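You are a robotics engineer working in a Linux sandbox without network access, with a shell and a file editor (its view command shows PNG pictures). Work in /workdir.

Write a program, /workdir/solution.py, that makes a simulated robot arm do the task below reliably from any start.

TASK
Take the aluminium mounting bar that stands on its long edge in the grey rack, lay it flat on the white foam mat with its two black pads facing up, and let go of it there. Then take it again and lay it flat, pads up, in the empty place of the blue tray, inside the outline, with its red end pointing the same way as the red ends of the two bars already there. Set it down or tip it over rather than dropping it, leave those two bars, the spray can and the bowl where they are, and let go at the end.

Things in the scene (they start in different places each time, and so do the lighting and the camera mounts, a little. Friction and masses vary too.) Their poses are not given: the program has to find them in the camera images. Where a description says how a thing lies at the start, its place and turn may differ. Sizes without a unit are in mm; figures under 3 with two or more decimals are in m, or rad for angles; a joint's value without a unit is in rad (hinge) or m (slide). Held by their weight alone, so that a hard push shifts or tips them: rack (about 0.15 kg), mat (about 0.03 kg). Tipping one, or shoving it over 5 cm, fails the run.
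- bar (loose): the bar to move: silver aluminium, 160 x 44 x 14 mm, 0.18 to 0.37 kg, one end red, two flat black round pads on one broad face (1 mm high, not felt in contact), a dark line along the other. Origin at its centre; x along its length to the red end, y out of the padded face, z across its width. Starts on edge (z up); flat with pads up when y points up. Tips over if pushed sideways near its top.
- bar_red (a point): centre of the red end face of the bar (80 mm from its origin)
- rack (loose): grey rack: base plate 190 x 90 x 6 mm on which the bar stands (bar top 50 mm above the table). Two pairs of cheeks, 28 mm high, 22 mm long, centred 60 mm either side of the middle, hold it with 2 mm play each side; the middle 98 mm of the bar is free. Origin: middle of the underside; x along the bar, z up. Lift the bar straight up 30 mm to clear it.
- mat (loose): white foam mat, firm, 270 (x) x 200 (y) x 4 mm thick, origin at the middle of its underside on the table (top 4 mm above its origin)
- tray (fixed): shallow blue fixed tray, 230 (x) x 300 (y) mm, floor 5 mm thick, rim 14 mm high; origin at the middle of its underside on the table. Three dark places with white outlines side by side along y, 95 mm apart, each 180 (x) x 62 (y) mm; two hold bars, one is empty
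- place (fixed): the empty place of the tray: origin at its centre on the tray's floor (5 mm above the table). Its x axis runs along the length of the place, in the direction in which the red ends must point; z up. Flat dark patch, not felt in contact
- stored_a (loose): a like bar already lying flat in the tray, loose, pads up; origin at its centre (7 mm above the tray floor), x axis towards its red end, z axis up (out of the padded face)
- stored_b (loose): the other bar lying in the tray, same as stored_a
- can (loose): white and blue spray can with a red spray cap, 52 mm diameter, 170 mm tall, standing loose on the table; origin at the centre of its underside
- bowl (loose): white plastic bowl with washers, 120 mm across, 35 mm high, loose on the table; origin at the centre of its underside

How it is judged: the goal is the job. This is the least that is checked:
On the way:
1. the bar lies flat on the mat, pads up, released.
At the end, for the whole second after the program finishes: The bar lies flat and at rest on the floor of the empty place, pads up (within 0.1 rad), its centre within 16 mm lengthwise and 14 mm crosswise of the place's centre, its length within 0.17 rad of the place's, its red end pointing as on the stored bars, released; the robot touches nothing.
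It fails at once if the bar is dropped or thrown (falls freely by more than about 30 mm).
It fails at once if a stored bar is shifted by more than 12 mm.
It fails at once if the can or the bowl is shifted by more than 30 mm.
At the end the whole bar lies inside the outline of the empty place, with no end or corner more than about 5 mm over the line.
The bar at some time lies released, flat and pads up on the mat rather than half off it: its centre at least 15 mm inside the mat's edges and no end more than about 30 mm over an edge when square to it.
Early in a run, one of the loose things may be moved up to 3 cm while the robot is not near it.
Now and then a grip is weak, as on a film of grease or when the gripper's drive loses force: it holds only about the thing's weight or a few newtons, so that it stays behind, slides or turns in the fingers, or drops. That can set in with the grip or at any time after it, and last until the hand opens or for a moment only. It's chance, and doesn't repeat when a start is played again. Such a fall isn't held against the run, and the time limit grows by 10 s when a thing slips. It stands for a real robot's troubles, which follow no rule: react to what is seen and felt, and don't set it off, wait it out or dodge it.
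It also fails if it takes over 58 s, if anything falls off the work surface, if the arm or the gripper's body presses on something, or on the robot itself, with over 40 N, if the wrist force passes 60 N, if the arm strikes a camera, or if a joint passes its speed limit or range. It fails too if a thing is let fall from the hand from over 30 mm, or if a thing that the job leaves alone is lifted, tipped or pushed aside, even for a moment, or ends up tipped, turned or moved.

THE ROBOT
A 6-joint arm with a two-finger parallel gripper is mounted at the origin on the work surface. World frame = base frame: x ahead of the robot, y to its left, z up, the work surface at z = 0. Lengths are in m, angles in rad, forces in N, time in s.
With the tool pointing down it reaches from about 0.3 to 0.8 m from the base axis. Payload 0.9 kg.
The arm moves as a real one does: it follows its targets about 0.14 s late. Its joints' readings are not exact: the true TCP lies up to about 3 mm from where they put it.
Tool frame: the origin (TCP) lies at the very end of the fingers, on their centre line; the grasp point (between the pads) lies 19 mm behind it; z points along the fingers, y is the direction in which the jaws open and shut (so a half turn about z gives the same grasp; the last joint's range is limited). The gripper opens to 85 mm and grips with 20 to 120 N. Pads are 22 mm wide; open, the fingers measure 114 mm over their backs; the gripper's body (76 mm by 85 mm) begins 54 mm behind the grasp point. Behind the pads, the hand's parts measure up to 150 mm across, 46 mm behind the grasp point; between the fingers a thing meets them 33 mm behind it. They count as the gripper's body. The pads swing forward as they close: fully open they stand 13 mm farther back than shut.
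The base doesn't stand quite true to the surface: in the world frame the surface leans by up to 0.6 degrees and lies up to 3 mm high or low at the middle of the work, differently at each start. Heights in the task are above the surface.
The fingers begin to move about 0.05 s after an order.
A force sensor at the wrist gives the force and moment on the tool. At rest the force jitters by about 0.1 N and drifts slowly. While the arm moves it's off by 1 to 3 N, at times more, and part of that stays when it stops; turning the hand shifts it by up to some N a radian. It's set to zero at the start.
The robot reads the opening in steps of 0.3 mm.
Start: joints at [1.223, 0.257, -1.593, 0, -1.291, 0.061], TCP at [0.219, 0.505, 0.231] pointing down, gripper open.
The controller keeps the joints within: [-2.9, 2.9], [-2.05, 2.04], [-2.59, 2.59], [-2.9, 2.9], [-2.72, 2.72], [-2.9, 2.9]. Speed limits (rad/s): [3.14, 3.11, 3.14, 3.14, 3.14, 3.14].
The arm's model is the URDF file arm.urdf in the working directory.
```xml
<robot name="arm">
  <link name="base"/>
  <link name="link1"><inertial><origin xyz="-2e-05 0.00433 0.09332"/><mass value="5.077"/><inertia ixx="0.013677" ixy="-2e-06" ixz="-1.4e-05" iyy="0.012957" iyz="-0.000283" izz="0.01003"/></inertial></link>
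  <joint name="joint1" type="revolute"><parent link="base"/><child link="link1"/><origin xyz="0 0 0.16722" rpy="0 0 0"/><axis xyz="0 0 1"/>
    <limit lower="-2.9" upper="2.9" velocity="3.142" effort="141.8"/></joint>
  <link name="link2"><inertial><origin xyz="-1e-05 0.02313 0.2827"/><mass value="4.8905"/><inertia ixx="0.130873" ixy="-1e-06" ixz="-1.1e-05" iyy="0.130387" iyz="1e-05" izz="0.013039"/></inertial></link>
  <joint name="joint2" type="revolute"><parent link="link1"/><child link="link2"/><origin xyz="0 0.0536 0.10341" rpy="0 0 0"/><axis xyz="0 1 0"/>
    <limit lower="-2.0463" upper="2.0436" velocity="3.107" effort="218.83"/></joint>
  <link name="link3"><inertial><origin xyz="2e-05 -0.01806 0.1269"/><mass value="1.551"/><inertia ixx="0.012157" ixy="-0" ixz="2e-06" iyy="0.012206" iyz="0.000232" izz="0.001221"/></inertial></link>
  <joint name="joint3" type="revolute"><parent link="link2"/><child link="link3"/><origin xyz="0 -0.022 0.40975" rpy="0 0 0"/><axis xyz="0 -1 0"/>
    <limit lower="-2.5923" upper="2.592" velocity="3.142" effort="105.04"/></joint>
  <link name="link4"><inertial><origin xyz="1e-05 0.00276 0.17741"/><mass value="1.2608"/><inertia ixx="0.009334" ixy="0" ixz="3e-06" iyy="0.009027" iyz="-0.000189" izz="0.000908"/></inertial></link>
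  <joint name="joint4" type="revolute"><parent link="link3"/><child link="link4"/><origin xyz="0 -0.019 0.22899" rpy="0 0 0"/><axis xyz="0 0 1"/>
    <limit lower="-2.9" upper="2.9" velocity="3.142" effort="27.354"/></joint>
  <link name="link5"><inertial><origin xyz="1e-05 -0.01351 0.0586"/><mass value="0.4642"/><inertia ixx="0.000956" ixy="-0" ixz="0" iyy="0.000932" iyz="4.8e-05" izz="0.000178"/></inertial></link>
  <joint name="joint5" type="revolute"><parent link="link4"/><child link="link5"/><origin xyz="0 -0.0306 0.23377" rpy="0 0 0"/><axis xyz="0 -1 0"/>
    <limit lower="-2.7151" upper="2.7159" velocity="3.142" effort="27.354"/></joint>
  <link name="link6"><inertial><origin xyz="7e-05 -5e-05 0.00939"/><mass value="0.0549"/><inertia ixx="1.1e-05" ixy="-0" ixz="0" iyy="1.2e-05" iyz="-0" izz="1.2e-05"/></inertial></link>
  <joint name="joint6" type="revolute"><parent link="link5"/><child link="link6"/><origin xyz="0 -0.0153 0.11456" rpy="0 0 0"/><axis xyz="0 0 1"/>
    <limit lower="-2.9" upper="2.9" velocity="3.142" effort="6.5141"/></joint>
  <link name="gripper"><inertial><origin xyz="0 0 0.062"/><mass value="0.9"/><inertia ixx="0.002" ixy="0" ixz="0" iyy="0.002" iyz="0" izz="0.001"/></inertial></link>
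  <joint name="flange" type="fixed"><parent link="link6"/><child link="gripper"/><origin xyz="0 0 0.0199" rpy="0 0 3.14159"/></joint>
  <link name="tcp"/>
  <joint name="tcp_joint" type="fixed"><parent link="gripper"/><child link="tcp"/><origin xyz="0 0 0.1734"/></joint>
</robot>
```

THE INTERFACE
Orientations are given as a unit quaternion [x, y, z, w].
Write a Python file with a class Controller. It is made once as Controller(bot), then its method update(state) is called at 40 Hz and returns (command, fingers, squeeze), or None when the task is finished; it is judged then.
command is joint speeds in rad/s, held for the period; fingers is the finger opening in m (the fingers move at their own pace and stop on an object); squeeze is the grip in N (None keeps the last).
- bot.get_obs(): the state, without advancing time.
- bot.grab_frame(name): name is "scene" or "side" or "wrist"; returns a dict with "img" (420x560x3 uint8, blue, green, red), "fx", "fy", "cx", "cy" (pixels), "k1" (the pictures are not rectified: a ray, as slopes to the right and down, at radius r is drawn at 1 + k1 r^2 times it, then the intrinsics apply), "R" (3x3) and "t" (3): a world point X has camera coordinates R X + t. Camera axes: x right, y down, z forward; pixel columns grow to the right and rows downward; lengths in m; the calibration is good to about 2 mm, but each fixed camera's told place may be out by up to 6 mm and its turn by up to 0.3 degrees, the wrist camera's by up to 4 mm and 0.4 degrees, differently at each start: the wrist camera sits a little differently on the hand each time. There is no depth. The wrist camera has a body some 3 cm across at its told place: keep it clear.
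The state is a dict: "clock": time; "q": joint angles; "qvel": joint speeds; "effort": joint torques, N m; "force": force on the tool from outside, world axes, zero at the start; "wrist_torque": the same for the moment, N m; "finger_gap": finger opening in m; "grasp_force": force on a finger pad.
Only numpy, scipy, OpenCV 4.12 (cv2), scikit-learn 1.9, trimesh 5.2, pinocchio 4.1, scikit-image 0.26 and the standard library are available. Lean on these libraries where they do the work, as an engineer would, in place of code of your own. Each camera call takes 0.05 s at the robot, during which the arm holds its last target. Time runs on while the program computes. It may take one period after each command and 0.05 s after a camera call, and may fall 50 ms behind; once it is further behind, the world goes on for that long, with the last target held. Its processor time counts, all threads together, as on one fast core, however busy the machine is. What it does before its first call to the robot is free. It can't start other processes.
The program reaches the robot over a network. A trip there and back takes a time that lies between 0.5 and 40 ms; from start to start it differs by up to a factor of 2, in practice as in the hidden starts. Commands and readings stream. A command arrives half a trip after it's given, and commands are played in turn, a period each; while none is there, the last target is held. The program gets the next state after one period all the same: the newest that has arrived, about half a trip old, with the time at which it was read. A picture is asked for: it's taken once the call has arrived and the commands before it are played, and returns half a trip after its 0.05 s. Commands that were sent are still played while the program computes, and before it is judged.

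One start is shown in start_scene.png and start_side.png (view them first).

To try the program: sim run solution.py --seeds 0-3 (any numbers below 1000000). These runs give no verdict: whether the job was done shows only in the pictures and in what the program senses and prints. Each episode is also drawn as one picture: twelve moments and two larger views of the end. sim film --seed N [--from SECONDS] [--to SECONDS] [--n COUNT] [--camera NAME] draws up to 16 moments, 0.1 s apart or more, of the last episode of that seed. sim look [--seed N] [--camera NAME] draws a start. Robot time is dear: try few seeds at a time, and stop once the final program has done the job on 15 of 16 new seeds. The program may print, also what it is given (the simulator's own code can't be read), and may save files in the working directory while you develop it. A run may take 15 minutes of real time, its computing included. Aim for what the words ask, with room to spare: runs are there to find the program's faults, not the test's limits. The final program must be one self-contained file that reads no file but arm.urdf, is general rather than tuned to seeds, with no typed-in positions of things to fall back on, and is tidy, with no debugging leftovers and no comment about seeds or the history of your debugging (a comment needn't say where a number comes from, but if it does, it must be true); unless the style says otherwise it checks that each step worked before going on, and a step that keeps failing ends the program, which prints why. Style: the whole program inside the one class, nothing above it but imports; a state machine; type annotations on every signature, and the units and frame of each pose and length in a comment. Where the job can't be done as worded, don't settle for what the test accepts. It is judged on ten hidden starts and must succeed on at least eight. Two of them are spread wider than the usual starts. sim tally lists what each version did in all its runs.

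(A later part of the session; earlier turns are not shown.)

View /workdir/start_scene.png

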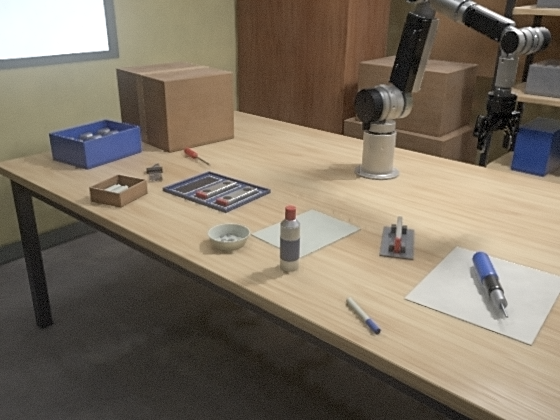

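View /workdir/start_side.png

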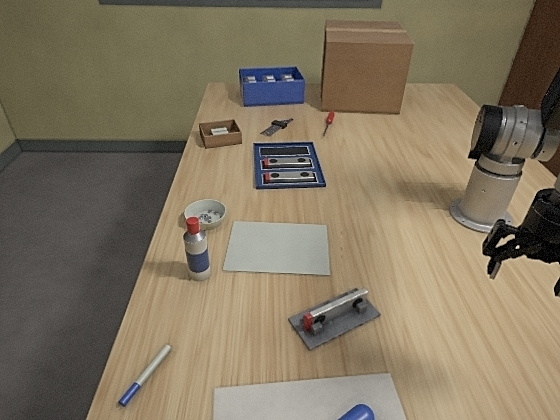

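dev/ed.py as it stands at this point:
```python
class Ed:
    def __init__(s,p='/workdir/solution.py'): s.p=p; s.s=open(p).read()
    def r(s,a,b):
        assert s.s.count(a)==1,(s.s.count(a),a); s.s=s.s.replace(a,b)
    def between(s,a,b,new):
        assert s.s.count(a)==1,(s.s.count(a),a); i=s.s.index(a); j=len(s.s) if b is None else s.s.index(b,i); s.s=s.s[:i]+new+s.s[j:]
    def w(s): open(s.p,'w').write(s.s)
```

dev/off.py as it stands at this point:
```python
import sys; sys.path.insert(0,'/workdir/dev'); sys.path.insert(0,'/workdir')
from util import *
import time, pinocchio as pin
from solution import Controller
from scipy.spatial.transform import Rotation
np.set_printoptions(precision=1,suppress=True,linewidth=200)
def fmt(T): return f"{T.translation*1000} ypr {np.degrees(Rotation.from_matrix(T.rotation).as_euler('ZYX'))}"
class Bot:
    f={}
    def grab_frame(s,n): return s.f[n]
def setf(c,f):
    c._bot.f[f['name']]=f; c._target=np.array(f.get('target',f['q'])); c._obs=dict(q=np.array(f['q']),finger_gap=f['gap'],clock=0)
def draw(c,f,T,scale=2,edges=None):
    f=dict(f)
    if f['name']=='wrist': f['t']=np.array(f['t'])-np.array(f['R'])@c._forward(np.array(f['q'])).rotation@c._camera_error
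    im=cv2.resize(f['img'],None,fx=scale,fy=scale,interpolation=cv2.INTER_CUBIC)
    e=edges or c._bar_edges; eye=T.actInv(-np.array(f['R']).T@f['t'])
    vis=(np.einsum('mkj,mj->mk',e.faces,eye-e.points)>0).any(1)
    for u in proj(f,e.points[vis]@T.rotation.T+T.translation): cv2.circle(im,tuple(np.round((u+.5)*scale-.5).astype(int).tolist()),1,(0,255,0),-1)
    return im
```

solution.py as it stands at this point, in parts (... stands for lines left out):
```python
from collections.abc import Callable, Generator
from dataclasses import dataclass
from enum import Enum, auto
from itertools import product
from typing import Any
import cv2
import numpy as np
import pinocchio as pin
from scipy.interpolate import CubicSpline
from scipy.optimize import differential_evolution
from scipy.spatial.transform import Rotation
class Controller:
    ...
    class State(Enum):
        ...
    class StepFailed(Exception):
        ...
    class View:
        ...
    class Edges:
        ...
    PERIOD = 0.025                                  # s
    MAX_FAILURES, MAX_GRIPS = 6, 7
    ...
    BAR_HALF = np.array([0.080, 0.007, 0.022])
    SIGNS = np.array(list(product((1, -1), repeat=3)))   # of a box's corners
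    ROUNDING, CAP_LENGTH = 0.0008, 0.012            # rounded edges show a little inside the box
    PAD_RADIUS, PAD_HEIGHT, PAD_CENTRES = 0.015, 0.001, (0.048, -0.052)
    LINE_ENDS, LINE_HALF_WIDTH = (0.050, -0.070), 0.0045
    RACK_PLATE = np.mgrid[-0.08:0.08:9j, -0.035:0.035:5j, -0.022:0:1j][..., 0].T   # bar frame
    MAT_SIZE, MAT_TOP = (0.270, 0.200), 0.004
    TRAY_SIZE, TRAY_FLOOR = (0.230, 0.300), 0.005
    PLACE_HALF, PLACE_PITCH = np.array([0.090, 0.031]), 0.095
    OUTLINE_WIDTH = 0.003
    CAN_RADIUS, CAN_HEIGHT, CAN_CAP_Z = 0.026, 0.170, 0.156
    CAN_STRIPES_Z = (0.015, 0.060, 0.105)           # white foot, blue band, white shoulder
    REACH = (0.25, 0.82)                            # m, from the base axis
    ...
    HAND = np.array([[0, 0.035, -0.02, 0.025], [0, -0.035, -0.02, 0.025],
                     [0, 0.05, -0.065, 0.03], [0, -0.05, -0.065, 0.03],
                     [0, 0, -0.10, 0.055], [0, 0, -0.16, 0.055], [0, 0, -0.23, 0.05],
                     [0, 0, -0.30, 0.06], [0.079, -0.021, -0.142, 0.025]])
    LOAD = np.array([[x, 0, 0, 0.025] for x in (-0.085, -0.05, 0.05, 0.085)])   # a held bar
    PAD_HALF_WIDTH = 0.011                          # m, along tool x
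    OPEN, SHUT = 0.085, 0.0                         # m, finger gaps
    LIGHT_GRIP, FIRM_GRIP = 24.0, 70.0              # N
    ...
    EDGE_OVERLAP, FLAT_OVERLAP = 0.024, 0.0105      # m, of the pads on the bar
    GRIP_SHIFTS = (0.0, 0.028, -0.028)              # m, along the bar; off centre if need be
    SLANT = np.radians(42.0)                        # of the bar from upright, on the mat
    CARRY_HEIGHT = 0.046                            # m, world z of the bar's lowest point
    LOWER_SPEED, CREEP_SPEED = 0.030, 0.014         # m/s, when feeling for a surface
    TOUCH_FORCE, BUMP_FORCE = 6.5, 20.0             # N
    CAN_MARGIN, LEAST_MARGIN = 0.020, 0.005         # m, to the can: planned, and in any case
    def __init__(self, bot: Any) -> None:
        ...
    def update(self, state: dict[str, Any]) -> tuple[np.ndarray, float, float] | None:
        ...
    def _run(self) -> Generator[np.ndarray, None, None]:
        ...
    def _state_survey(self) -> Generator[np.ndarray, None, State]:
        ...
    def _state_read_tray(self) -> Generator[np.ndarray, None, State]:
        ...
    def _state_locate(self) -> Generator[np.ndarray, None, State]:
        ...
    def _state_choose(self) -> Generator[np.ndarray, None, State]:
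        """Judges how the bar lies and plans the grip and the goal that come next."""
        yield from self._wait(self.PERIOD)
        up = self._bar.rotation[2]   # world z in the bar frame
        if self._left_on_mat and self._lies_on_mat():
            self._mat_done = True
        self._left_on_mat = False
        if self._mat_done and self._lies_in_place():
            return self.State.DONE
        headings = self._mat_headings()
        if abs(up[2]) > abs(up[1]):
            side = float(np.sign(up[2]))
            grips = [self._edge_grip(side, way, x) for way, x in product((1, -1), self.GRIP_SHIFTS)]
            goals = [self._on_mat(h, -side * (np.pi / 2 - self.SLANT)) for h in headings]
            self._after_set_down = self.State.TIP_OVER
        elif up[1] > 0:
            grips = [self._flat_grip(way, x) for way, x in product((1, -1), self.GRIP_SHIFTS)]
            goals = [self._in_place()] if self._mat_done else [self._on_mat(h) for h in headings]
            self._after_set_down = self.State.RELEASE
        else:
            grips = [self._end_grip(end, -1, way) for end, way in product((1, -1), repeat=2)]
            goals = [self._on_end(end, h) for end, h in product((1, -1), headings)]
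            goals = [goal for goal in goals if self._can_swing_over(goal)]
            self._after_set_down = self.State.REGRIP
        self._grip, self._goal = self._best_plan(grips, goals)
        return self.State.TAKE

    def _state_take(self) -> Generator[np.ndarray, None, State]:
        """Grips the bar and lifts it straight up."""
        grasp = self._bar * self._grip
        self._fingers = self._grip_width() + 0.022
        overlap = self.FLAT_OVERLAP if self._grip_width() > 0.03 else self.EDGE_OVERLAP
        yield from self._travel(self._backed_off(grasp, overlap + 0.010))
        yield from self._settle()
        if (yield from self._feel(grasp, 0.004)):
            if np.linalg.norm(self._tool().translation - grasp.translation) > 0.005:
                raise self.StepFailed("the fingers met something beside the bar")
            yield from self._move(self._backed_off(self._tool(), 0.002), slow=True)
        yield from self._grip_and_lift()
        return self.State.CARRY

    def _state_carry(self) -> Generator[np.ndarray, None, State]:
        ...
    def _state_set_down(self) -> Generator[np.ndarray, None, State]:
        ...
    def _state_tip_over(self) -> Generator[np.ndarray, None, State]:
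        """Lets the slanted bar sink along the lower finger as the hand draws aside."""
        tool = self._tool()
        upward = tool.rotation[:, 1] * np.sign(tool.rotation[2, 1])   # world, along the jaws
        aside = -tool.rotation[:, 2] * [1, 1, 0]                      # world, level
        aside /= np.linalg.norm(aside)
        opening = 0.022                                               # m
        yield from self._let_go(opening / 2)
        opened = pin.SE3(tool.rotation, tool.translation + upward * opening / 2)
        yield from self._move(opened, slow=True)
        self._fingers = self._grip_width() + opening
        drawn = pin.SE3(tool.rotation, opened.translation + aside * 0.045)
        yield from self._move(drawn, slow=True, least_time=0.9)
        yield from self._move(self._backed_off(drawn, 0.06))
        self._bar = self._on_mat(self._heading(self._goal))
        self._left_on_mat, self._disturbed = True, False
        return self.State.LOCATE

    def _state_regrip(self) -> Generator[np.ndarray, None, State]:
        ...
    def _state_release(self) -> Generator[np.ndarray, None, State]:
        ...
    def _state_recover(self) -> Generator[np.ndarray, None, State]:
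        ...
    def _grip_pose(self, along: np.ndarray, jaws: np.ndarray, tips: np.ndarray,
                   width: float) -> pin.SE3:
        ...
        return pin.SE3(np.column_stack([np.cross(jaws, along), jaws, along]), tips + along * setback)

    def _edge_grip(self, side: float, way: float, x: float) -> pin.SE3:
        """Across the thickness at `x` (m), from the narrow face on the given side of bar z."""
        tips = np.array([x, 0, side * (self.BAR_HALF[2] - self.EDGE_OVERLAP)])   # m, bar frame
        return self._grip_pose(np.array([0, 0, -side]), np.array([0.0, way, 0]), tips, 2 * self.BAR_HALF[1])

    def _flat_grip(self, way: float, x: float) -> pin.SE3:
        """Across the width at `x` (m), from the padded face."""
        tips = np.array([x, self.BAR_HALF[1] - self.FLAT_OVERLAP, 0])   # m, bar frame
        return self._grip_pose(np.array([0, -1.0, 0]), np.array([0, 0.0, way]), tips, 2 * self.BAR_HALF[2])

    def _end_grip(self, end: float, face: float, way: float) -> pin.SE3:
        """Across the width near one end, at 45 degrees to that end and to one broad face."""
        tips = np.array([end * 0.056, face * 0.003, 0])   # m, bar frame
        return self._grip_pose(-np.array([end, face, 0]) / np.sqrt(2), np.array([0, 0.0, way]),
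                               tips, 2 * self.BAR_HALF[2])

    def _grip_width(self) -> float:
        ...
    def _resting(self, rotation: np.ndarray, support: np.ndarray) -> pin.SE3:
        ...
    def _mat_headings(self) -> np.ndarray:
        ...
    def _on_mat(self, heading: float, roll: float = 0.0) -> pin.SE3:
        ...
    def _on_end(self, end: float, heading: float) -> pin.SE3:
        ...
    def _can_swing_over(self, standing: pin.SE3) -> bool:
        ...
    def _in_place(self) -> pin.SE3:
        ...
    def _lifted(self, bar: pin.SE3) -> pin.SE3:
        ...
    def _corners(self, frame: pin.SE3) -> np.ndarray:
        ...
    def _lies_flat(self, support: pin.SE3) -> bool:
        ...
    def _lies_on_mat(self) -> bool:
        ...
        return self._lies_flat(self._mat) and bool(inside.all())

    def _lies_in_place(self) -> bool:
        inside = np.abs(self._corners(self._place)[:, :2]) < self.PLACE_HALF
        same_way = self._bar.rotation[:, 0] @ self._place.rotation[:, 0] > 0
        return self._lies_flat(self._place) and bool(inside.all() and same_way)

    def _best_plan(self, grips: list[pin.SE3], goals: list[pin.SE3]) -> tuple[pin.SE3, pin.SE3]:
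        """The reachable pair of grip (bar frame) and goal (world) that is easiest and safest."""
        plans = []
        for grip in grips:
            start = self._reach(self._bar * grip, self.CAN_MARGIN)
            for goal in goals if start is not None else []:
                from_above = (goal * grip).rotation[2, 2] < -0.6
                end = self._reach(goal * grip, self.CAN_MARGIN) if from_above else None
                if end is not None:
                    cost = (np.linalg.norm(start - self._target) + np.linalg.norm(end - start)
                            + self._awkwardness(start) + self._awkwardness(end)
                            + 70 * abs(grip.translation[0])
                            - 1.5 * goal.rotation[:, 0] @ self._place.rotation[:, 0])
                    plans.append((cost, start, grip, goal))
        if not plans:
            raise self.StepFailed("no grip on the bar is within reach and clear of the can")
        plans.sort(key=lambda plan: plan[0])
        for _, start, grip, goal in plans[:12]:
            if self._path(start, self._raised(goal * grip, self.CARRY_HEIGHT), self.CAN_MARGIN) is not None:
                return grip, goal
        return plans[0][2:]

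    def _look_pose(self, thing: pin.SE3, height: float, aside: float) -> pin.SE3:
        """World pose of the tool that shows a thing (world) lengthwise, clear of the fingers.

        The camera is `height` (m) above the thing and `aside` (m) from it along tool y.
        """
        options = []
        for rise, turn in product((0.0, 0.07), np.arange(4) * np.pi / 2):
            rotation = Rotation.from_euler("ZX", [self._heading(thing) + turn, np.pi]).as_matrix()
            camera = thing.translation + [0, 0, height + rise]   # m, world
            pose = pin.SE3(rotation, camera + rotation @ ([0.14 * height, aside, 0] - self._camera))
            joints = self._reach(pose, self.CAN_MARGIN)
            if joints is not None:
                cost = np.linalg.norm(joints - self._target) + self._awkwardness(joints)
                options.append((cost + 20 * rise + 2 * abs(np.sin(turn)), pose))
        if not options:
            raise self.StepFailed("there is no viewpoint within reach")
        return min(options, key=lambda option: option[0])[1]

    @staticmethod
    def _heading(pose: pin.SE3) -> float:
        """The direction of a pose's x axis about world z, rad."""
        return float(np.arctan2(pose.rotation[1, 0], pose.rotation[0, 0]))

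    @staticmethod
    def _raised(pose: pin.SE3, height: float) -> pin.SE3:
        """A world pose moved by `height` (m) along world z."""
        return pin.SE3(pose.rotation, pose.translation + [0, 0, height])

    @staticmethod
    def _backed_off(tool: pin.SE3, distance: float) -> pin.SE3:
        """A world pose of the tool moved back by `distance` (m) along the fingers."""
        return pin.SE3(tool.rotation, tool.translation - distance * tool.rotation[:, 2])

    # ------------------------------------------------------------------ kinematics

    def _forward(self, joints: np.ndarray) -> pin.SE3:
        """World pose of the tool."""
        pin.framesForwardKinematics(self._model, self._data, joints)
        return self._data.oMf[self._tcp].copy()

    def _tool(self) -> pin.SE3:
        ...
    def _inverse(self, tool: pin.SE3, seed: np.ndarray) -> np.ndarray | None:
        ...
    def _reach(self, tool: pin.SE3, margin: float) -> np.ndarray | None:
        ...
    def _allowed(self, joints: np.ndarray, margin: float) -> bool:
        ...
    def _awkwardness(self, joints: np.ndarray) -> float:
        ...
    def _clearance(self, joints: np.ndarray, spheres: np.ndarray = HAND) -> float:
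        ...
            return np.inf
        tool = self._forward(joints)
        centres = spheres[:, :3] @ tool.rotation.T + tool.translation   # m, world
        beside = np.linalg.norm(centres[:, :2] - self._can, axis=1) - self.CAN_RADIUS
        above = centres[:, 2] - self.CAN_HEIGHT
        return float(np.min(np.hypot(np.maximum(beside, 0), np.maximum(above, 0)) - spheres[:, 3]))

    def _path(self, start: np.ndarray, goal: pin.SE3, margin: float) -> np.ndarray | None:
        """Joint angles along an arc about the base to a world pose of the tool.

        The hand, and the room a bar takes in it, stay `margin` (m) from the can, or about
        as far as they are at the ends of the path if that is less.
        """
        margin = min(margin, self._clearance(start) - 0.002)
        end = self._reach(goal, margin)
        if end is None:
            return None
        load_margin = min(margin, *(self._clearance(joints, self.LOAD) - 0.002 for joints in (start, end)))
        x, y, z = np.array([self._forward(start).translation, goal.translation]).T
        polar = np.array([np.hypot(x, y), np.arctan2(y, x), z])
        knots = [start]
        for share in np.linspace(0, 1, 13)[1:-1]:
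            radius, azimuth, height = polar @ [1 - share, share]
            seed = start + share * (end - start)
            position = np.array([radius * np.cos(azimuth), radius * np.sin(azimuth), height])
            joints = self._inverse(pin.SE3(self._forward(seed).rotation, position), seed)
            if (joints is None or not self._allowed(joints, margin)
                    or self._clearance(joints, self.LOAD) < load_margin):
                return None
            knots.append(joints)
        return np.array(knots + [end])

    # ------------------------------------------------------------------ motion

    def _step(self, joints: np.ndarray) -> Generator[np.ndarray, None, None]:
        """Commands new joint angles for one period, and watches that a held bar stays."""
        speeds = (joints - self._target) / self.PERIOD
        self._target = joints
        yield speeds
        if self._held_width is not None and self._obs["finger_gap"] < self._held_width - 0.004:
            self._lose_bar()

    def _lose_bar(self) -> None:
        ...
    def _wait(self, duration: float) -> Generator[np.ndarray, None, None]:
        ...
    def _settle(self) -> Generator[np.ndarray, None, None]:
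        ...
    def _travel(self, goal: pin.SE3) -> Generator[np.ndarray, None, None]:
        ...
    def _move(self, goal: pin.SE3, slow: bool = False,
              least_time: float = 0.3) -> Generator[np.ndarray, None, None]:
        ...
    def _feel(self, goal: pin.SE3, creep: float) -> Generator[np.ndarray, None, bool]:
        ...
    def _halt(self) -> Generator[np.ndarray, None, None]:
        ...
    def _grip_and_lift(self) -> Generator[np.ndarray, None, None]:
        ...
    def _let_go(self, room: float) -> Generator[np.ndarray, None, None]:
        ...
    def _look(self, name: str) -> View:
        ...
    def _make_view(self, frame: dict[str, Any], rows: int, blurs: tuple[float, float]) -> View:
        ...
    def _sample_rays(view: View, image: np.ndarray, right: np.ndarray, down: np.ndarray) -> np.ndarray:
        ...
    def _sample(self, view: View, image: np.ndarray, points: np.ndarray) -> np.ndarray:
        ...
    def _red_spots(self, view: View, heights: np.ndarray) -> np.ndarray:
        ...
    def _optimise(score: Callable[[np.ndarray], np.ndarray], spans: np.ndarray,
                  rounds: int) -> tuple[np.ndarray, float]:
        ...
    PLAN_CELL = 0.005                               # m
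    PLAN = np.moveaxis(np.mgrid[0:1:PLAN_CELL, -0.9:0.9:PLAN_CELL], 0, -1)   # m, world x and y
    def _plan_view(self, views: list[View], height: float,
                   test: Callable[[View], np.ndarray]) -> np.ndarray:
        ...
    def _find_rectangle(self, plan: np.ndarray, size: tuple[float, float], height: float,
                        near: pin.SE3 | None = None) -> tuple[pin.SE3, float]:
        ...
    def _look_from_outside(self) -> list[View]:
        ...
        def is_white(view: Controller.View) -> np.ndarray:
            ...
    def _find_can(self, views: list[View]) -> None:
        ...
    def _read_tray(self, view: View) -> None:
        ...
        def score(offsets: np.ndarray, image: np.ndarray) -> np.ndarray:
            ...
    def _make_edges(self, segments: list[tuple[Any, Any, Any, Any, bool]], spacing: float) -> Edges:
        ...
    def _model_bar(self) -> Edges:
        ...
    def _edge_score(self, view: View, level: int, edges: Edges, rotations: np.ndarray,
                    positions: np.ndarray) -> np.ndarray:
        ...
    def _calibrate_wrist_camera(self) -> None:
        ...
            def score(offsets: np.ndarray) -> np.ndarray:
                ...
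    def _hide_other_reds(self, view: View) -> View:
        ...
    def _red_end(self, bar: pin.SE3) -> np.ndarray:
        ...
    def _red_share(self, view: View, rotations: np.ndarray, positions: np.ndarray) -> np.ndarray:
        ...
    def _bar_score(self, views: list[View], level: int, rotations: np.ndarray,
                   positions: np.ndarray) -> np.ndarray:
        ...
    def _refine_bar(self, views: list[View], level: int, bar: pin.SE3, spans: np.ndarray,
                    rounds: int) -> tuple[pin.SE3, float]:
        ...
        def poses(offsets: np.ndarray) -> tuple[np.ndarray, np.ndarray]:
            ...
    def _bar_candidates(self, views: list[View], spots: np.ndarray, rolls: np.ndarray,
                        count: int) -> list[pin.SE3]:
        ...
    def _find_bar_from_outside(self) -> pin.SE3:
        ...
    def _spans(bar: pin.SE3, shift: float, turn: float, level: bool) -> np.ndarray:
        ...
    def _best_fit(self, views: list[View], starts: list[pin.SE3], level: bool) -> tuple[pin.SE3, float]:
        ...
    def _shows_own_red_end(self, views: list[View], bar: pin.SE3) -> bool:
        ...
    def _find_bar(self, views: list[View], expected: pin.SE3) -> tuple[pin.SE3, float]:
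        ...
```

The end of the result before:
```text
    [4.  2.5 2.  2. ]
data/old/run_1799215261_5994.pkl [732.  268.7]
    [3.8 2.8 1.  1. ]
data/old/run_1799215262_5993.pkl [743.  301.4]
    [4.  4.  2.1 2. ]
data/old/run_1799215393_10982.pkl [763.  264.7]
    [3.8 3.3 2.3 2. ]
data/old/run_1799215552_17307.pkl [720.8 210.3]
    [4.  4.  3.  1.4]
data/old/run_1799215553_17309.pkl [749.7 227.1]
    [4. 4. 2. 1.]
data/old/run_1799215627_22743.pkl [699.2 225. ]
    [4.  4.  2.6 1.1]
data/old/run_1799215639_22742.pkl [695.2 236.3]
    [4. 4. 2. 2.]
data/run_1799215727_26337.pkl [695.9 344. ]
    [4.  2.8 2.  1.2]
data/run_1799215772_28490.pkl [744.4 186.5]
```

```bash
cd /workdir; cat > dev/e7.py <<'E'
from ed import *
e=Ed()
e.r("""        votes = np.zeros(len(caps))
""","""        together = cdist(caps, caps) < 0.035   # the same spot as seen by the other camera
        votes = 0.5 * (together.sum(axis=1) > 1)
""")
e.r("""        best = caps[np.argmax(votes)]
        if votes.max() > 2:
            self._can = caps[np.linalg.norm(caps - best, axis=1) < 0.035, :2].mean(axis=0)
""","""        if votes.max() > 2:
            self._can = caps[together[np.argmax(votes)], :2].mean(axis=0)
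""")
e.r("from scipy.spatial.transform","from scipy.spatial.distance import cdist\nfrom scipy.spatial.transform")
e.w()
E
python dev/e7.py; cat > dev/mock.py <<'E'
from off import *
import io, contextlib, collections
from multiprocessing import Pool
def P(x,y,z,*a): return pin.SE3(Rotation.from_euler('ZX',a).as_matrix(),np.array([x,y,z]))
class M(Controller):
    def _look(s,n): return None
    def _hide_other_reds(s,v): return v
    def _look_from_outside(s): return []
    def _find_bar_from_outside(s): return s.true
    def _find_bar(s,v,e): return s.true,.5
    def _read_tray(s,v): s._stored=[s._place]
    def _state_survey(s):
        yield from s._settle(); return s.State.READ_TRAY
    def _feel(s,g,c):
        if s._held_width is None: return (yield from super()._feel(g,c))
        assert s._path(s._target,g,s.LEAST_MARGIN) is not None, 'feel'
        yield from super()._feel(s._raised(g,0.013),0.005); s.true=s._tool()*s._grip.inverse(); return True
    def _state_tip_over(s):
        r=yield from super()._state_tip_over(); s.true=s._bar; return r
def run(a):
    seed,mode=a; r=np.random.default_rng(seed); U=r.uniform; c=M(None); c._camera=np.array([.0788,-.0208,-.1415])
    while 1:
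        mat=np.array([U(.42,.70),U(-.1,.2)]); can=np.array([U(.64,.8),U(.14,.38)]); rack=np.array([U(.35,.6),U(.2,.5)]); tray=np.array([U(.35,.68),U(-.42,-.14)])
        d=np.abs(can-mat)-[.135,.1]
        if d.max()>.035 and np.linalg.norm(can-rack)>.17 and np.linalg.norm(mat-rack)>.22 and mat[1]-tray[1]>.27: break
    ty=U(-.5,.5)+(np.pi if mode=='rev' and r.random()<.5 else 0)
    c._can=can; c._mat=P(*mat,.004,U(-.3,.3),0); c._tray=P(*tray,.005,(ty+np.pi/2)%np.pi-np.pi/2,0); c._place=P(*tray,.005,ty,0)*P(0,r.choice([-.095,0,.095]),0,0,0)
    c.true=P(*rack,.028,U(-.3,1.9) if mode=='rack' else U(-3.14,3.14),0)
    if mode in('up','down'):
        u=U(0,1); p=rack*u+mat*(1-u); c.true=P(*p,.007,U(-.5,1.8),np.pi/2*(1 if mode=='up' else -1))
        if np.abs(c.true.actInv(np.append(can,0.007))[[0,2]]).__sub__([.08,.022]).max()<.03: return 'skip',0,0,0
    q=np.array([1.223,.257,-1.593,0,-1.291,.061]); t=0; gap=.085; vmax=0; cl=1; out=io.StringIO(); low=1
    with contextlib.redirect_stdout(out):
      try:
        while 1:
            x=c.update(dict(q=q.copy(),qvel=np.zeros(6),clock=t,force=np.zeros(3),finger_gap=gap))
            if x is None: break
            q=q+x[0]*.025; t+=.025; vmax=max(vmax,np.abs(x[0]).max()); gap=x[1] if x[1]>0 else c._grip_width(); cl=min(cl,c._clearance(q))
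            if c._held_width:
                B=c._tool()*c._grip.inverse(); low=min(low,B.translation[2]-np.abs(B.rotation[2])@c.BAR_HALF)
      except AssertionError as e: print('ASSERT',e)
    o=out.getvalue().splitlines()
    if len(o)>1 or 'Done' not in o[0]: return f"{o[0]} | {o[-1]} | seed {seed} mat {mat*1000} can {can*1000} bar {fmt(c.true)} place {fmt(c._place)}",t,vmax,cl
    return 'ok' if low>-.003 else f'low {low}',t,vmax,cl
if __name__=='__main__':
  with Pool(4) as p:
    for mode in sys.argv[1:]:
        R=p.map(run,[(i,mode) for i in range(150)]); ok=[x for x in R if x[0]=='ok']
        print(mode,len(ok),'skip',sum(x[0]=='skip' for x in R),'tmax %.1f vmax %.2f clmin %.3f'%(max(x[1] for x in ok),max(x[2] for x in ok),min(x[3] for x in ok)))
        for x in [x for x in R if x[0] not in('ok','skip')][:8]: print('  ',x[0])
E
time OMP_NUM_THREADS=1 python dev/mock.py rack rev up down
```

```text
rack 149 skip 0 tmax 32.0 vmax 2.20 clmin 0.018
   8.4 s: CARRY failed: the way is out of reach or too near the can. | Stopped: steps keep failing. | seed 17 mat [626.2 -95.4] can [680.6 285. ] bar [370.9 499.3 155. ] ypr [ 5.4 -0.   0. ] place [ 624.7 -409.7    5. ] ypr [3.9 0.  0. ]
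rev 141 skip 0 tmax 29.1 vmax 2.20 clmin 0.007
   14.3 s: TIP_OVER failed: the way is out of reach or too near the can. | Stopped: steps keep failing. | seed 7 mat [643.2  40.4] can [688.5 206.8] bar [643.2  40.4  25. ] ypr [64.2 -0.  42. ] place [ 516.5 -265.     5. ] ypr [28.4  0.   0. ]
   2.0 s: LOCATE failed: the way is out of reach or too near the can. | Done after 30.2 s: the bar lies in its place. | seed 29 mat [426.6 -28.5] can [766.1 288.2] bar [ 558.4 -367.8   12. ] ypr [-160.4    0.    90. ] place [ 558.4 -367.8    5. ] ypr [-160.4    0.     0. ]
   7.9 s: CARRY failed: the way is out of reach or too near the can. | Stopped: steps keep failing. | seed 39 mat [560.5  61.8] can [661.7 213.5] bar [494.8 437.4 155. ] ypr [-103.6    0.     0. ] place [ 399.9 -355.8    5. ] ypr [25.2  0.   0. ]
   2.0 s: LOCATE failed: the way is out of reach or too near the can. | Done after 29.3 s: the bar lies in its place. | seed 58 mat [482.9  -0.6] can [762.5 173.1] bar [ 641.2 -338.5   12. ] ypr [-9.3 -0.  90. ] place [ 641.2 -338.5    5. ] ypr [-9.3  0.   0. ]
   7.7 s: CARRY failed: the way is out of reach or too near the can. | Stopped: steps keep failing. | seed 66 mat [678.6 107.8] can [651.7 289.8] bar [468.1 454.7 155. ] ypr [-130.2    0.     0. ] place [ 380.1 -392.4    5. ] ypr [-2.3  0.   0. ]
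   11.6 s: TIP_OVER failed: the way is out of reach or too near the can. | Stopped: steps keep failing. | seed 79 mat [671.3 134.7] can [789.6 277.8] bar [671.3 134.7  25. ] ypr [47.1 -0.  42. ] place [ 350.8 -266.3    5. ] ypr [20.1  0.   0. ]
   8.2 s: CARRY failed: the way is out of reach or too near the can. | Stopped: steps keep failing. | seed 82 mat [699.3 156.4] can [674.8 375.2] bar [452.1 481.7 155. ] ypr [130.5  -0.   -0. ] place [ 465.4 -420.     5. ] ypr [-154.1    0.     0. ]
   8.0 s: CARRY failed: the way is out of reach or too near the can. | Stopped: steps keep failing. | seed 100 mat [698.8  50.6] can [763.4 258.6] bar [599.4 493.6 155. ] ypr [-39.7  -0.    0. ] place [ 446.2 -241.     5. ] ypr [20.8  0.   0. ]
up 150 skip 0 tmax 26.5 vmax 2.20 clmin 0.021
down 117 skip 0 tmax 38.9 vmax 2.20 clmin 0.021
   18.6 s: RELEASE failed: the way is out of reach or too near the can. | Done after 38.4 s: the bar lies in its place. | seed 4 mat [664.1  63.2] can [784.4 254.5] bar [ 674.8 -316.5   12. ] ypr [26.9 -0.  90. ] place [ 674.8 -316.5    5. ] ypr [26.9  0.   0. ]
   3.2 s: CHOOSE failed: no grip on the bar is within reach and clear of the can. | Stopped: steps keep failing. | seed 8 mat [449.9  43.7] can [678.6 201.7] bar [400.9 239.1   7. ] ypr [ -8.9   0.  -90. ] place [ 618.6 -301.6    5. ] ypr [-14.   0.   0.]
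   3.4 s: CHOOSE failed: no grip on the bar is within reach and clear of the can. | Stopped: steps keep failing. | seed 12 mat [570.1  67.5] can [785.  207.8] bar [422.3 441.7   7. ] ypr [ 37.3   0.  -90. ] place [ 661.2 -286.7    5. ] ypr [17.2  0.   0. ]
   3.2 s: CHOOSE failed: no grip on the bar is within reach and clear of the can. | Stopped: steps keep failing. | seed 13 mat [674.9 195.4] can [685.8 335.3] bar [599.4 229.2   7. ] ypr [ 73.7   0.  -90. ] place [ 618.2 -210.6    5. ] ypr [1. 0. 0.]
   22.1 s: RELEASE failed: the way is out of reach or too near the can. | Done after 39.8 s: the bar lies in its place. | seed 20 mat [647.7 -98.5] can [692.8 161.4] bar [ 531.8 -382.5   12. ] ypr [11.6 -0.  90. ] place [ 531.8 -382.5    5. ] ypr [11.6  0.   0. ]
   4.9 s: TAKE failed: the way is out of reach or too near the can. | Stopped: steps keep failing. | seed 27 mat [615.4  -5.9] can [659.4 217.7] bar [587.3 375.1   7. ] ypr [ 90.9   0.  -90. ] place [ 333.8 -457.3    5. ] ypr [-11.9   0.    0. ]
   4.1 s: CHOOSE failed: no grip on the bar is within reach and clear of the can. | Stopped: steps keep failing. | seed 30 mat [486.   28.7] can [654.8 282.2] bar [539.8 418.1   7. ] ypr [ 22.9   0.  -90. ] place [ 448.1 -483.8    5. ] ypr [-5.8  0.   0. ]
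   2.8 s: CHOOSE failed: no grip on the bar is within reach and clear of the can. | Stopped: steps keep failing. | seed 33 mat [544.2  70.5] can [785.3 201. ] bar [538.9  97.3   7. ] ypr [ 16.5   0.  -90. ] place [ 599.6 -267.9    5. ] ypr [-17.1   0.    0. ]

real	0m30.820s
user	1m48.672s
sys	0m0.228s
```

```bash
cd /workdir; cat > dev/e8.py <<'E'
from ed import *
e=Ed()
e.between("    def _path(self","    # ------------------------------------------------------------------ motion",'''    def _path(self, start: np.ndarray, goal: pin.SE3, margin: float) -> np.ndarray | None:
        """Joint angles along an arc about the base to a world pose of the tool.

        The hand, and the room a bar takes in it, stay `margin` (m) from the can, or about as
        far as they are at the ends if that is less. The arc bows inward where that helps.
        """
        margin = min(margin, self._clearance(start) - 0.002)
        end = self._reach(goal, margin)
        if end is None:
            return None
        load_margin = min(margin, *(self._clearance(joints, self.LOAD) - 0.002 for joints in (start, end)))
        x, y, z = np.array([self._forward(start).translation, goal.translation]).T
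        polar = np.array([np.hypot(x, y), np.arctan2(y, x), z])
        for bow in np.hypot(np.ptp(x), np.ptp(y)) * np.array([0, 0.1, 0.2, 0.3]):   # m
            knots = [start]
            for share in np.linspace(0, 1, 13)[1:-1]:
                radius, azimuth, height = polar @ [1 - share, share]
                radius -= bow * np.sin(np.pi * share)
                seed = start + share * (end - start)
                position = np.array([radius * np.cos(azimuth), radius * np.sin(azimuth), height])
                joints = self._inverse(pin.SE3(self._forward(seed).rotation, position), seed)
                if (joints is None or radius < self.REACH[0] or not self._allowed(joints, margin)
                        or self._clearance(joints, self.LOAD) < load_margin):
                    break
                knots.append(joints)
            else:
                return np.array(knots + [end])
        return None

''')
e.between("        if not plans:","    def _look_pose",'''        for _, start, grip, goal in sorted(plans, key=lambda plan: plan[0]):
            taking, leaving = self._bar * grip, goal * grip
            on_the_way = (self._backed_off(taking, 0.035), self._raised(taking, 0.04), self._drawn_aside(leaving),
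                          self._backed_off(self._drawn_aside(leaving), 0.06))
            if (all(self._reach(pose, self.CAN_MARGIN) is not None for pose in on_the_way)
                    and self._path(start, self._raised(leaving, 0.04), self.CAN_MARGIN) is not None):
                return grip, goal
        raise self.StepFailed("no grip on the bar is within reach and clear of the can")

''')
e.r('''    # ------------------------------------------------------------------ kinematics''','''    @staticmethod
    def _drawn_aside(tool: pin.SE3) -> pin.SE3:
        """A world pose of the tool moved level, the way it leans: 45 mm at the bar's slant."""
        return pin.SE3(tool.rotation, tool.translation - 0.067 * tool.rotation[:, 2] * [1, 1, 0])

    # ------------------------------------------------------------------ kinematics''')
e.r("""        aside = -tool.rotation[:, 2] * [1, 1, 0]                      # world, level
        aside /= np.linalg.norm(aside)
""","")
e.r("drawn = pin.SE3(tool.rotation, opened.translation + aside * 0.045)","drawn = self._drawn_aside(opened)")
e.between("        headings = self._mat_headings()\n","    def _state_take",'''        if abs(up[2]) > abs(up[1]):
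            self._plan_tipping(float(np.sign(up[2])))
        elif up[1] > 0:
            on_mat = [self._on_mat(heading) for heading in self._mat_headings()]
            self._plan_flat_move(1.0, [self._in_place()] if self._mat_done else on_mat)
        else:
            self._plan_turning_over()
        return self.State.TAKE

''')
e.r("    def _best_plan(self",'''    def _plan_tipping(self, side: float) -> None:
        """Plans to slant a bar on edge, the given side of its z up, towards lying pads up."""
        grips = [self._edge_grip(side, way, x) for way, x in product((1, -1), self.GRIP_SHIFTS)]
        goals = [self._on_mat(heading, -side * (np.pi / 2 - self.SLANT)) for heading in self._mat_headings()]
        self._grip, self._goal = self._best_plan(grips, goals)
        self._after_set_down = self.State.TIP_OVER

    def _plan_flat_move(self, face: float, goals: list[pin.SE3]) -> None:
        """Plans to move a flat bar, the given side of its y up, to one of the goals (world)."""
        grips = [self._flat_grip(face, way, x) for way, x in product((1, -1), self.GRIP_SHIFTS)]
        self._grip, self._goal = self._best_plan(grips, goals)
        self._after_set_down = self.State.RELEASE

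    def _plan_turning_over(self) -> None:
        """Plans to stand a bar with its pads down on end, or first to lay it where that can be done."""
        grips = [self._end_grip(end, -1, way) for end, way in product((1, -1), repeat=2)]
        goals = [self._on_end(end, heading) for end, heading in product((1, -1), self._mat_headings())]
        try:
            self._grip, self._goal = self._best_plan(grips, list(filter(self._can_swing_over, goals)))
            self._after_set_down = self.State.REGRIP
        except self.StepFailed:
            azimuth = np.arctan2(self._mat.translation[1], self._mat.translation[0])
            self._plan_flat_move(-1.0, [self._on_mat(azimuth + turn, np.pi) for turn in (np.pi / 2, -np.pi / 2)])

    def _best_plan(self''')
e.between("    def _flat_grip","    def _end_grip",'''    def _flat_grip(self, face: float, way: float, x: float) -> pin.SE3:
        """Across the width at `x` (m), from the broad face on the given side of bar y."""
        tips = np.array([x, face * (self.BAR_HALF[1] - self.FLAT_OVERLAP), 0])   # m, bar frame
        return self._grip_pose(np.array([0, -face, 0]), np.array([0, 0.0, way]), tips, 2 * self.BAR_HALF[2])

''')
e.r("for rise, turn in product((0.0, 0.07), ","for rise, turn in product((0.0, 0.08), ")
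e.w()
E
python dev/e8.py; time OMP_NUM_THREADS=1 python dev/mock.py rack rev up down
```

```text
rack 150 skip 0 tmax 31.4 vmax 2.20 clmin 0.006
rev 150 skip 0 tmax 27.9 vmax 2.20 clmin 0.003
up 150 skip 0 tmax 24.1 vmax 2.20 clmin 0.006
down 143 skip 0 tmax 41.3 vmax 2.20 clmin 0.008
   Stopped: the bar keeps ending up where it should not be. | Stopped: the bar keeps ending up where it should not be. | seed 13 mat [674.9 195.4] can [685.8 335.3] bar [674.9 195.4  11. ] ypr [106.1   0.  -90. ] place [ 618.2 -210.6    5. ] ypr [1. 0. 0.]
   13.6 s: REGRIP failed: no grip on the bar is within reach and clear of the can. | Stopped: steps keep failing. | seed 57 mat [693.6  48.1] can [671.6 298.1] bar [693.6  48.1  84. ] ypr [ -1.  90. 131.] place [ 659.1 -255.4    5. ] ypr [-9.3  0.   0. ]
   13.6 s: REGRIP failed: no grip on the bar is within reach and clear of the can. | Stopped: steps keep failing. | seed 60 mat [699.8 173.9] can [797.3 370.1] bar [699.8 173.9  84. ] ypr [ 35.5  90.  165.8] place [ 345.8 -491.5    5. ] ypr [-17.7   0.    0. ]
   11.9 s: REGRIP failed: no grip on the bar is within reach and clear of the can. | Stopped: steps keep failing. | seed 93 mat [695.9  63. ] can [713.5 244.4] bar [695.9  63.   84. ] ypr [-136.1   90.     0. ] place [ 695.6 -388.4    5. ] ypr [15.1  0.   0. ]
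   15.4 s: REGRIP failed: no grip on the bar is within reach and clear of the can. | Stopped: steps keep failing. | seed 100 mat [698.8  50.6] can [763.4 258.6] bar [698.8  50.6  84. ] ypr [-139.7   90.     0. ] place [ 446.2 -241.     5. ] ypr [20.8  0.   0. ]
   Stopped: the bar keeps ending up where it should not be. | Stopped: the bar keeps ending up where it should not be. | seed 120 mat [694.2  93.4] can [645.2 253.2] bar [694.2  93.4  11. ] ypr [-82.3  -0.  -90. ] place [ 534.8 -319.1    5. ] ypr [1. 0. 0.]
   14.2 s: REGRIP failed: no grip on the bar is within reach and clear of the can. | Stopped: steps keep failing. | seed 137 mat [660.3 -17.5] can [708.3 290.1] bar [660.3 -17.5  84. ] ypr [ 4.6 90.  64.9] place [ 577.4 -237.     5. ] ypr [-24.8   0.    0. ]
multiprocessing/pool.py:48: UserWarning: Gimbal lock detected. Setting third angle to zero since it is not possible to uniquely determine all angles.
  return list(map(*args))
multiprocessing/pool.py:48: UserWarning: Gimbal lock detected. Setting third angle to zero since it is not possible to uniquely determine all angles.
  return list(map(*args))

real	0m27.728s
user	1m39.575s
sys	0m0.179s
```

```bash
cd /workdir; cat > dev/e9.py <<'E'
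from ed import *
e=Ed()
e.r("""        knots = self._path(self._target, goal, self.LEAST_MARGIN)
        if knots is None:
            raise self.StepFailed("the way is out of reach or too near the can")
        length = np.linalg.norm(goal.translation - self._tool().translation)   # m
        turn = np.abs(np.diff(knots, axis=0)).max() * (len(knots) - 1)         # rad
""","""        curve = self._curve(goal)
        length = np.linalg.norm(goal.translation - self._tool().translation)   # m
        turn = np.abs(curve(np.linspace(0, 1, 25), 1)).max()                   # rad
""")
e.r("""        curve = CubicSpline(np.linspace(0, 1, len(knots)), knots)
        limit =""","        limit =")
e.r("""        knots = self._path(self._target, goal, self.LEAST_MARGIN)
        if knots is None:
            raise self.StepFailed("the way down is out of reach or too near the can")
        curve = CubicSpline(np.linspace(0, 1, len(knots)), knots)
""","        curve = self._curve(goal)\n")
e.r("    def _move(self",'''    def _curve(self, goal: pin.SE3) -> CubicSpline:
        """Joint angles from 0 to 1 along the roomiest path to a world pose of the tool."""
        for margin in (2 * self.CAN_MARGIN, self.CAN_MARGIN, self.LEAST_MARGIN):
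            knots = self._path(self._target, goal, margin)
            if knots is not None:
                return CubicSpline(np.linspace(0, 1, len(knots)), knots)
        raise self.StepFailed("the way is out of reach or too near the can")

    def _move(self''')
e.r("(0.45, 1.2, 1.6, 4.5) if slow","(0.36, 1.2, 1.6, 4.5) if slow")
e.r("""        lifted = self._lifted(self._bar) * self._grip
""","""        lifted = self._lifted(self._bar) * self._grip
        if self._after_set_down is self.State.TIP_OVER:
            lifted = self._raised(self._tool(), self.RACK_LIFT)
""")
e.r("    LOWER_SPEED, CREEP","    RACK_LIFT = 0.030 + EDGE_OVERLAP                # m, frees even a bar that has slid down\n    LOWER_SPEED, CREEP")
e.r("self._raised(taking, 0.04), ","self._raised(taking, self.RACK_LIFT),\n                          ")
e.r("""self._drawn_aside(leaving),
                          self._backed_off(self._drawn""","self._drawn_aside(leaving), self._backed_off(self._drawn")
e.w()
E
python dev/e9.py; cat > dev/t10.py <<'E'
from off import *
seen=set()
for p in sorted(glob.glob('data/run_*')+glob.glob('data/old/run_17992155*')+glob.glob('data/old/run_17992156*')):
    d=pickle.load(open(p,'rb')); fr=d['frames']; key=fr[1]['t'][0]
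    if key in seen: continue
    seen.add(key); c=Controller(Bot()); c._camera_error=d['camerr']; c._can=np.array([2.,2]); ft=[f for f in d['fits'] if f[4]==2][0]
    c._in_rack=False; c._disturbed=True; v=[]
    o=c._best_fit; log=[]
    def bf(*a): r=o(*a); log.append(round(r[1],2)); return r
    c._best_fit=bf; T=pin.SE3(ft[1]); b=c._resting(T.rotation,T.translation*[1,1,0])
    for i in (ft[0]-1,ft[0]):
        setf(c,fr[i]); v=[c._look('wrist')]+v; t=time.time(); b,q=c._find_bar(v,b)
    F=pin.SE3(T.rotation@np.diag([1,-1,-1]),T.translation)
    print(fmt(T.actInv(b)),log,'flipped %.2f'%o(v,[F],True)[1],'t %.2f'%(time.time()-t))
E
OMP_NUM_THREADS=1 python dev/t10.py; OMP_NUM_THREADS=1 python dev/mock.py rack rev up 2>&1 | cut -c1-250
```

```text
[0.1 0.2 1.2] ypr [0.1 0.  0. ] [0.36, 0.3, 0.29] flipped 0.28 t 0.92
[-0.   0.1  1.2] ypr [0. 0. 0.] [0.43, 0.35, 0.36] flipped 0.31 t 0.78
[-0.1  0.4  0.7] ypr [-0.  0.  0.] [0.35, 0.32, 0.33] flipped 0.27 t 0.88
[-0.2  0.1  1.8] ypr [-0.1  0.   0. ] [0.44, 0.36, 0.38] flipped 0.32 t 0.93
[0.9 0.3 1.9] ypr [0.1 0.  0. ] [0.43, 0.36, 0.37] flipped 0.30 t 0.83
[0.2 0.5 0.8] ypr [0. 0. 0.] [0.42, 0.35, 0.31] flipped 0.31 t 0.80
[0. 0. 0.] ypr [0. 0. 0.] [0.45, 0.37, 0.38] flipped 0.33 t 0.68
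[0. 0. 0.] ypr [0. 0. 0.] [0.46, 0.37, 0.38] flipped 0.32 t 0.71
rack 150 skip 0 tmax 33.2 vmax 2.20 clmin 0.018
rev 150 skip 0 tmax 31.5 vmax 2.20 clmin 0.020
up 150 skip 0 tmax 26.1 vmax 2.20 clmin 0.020
```

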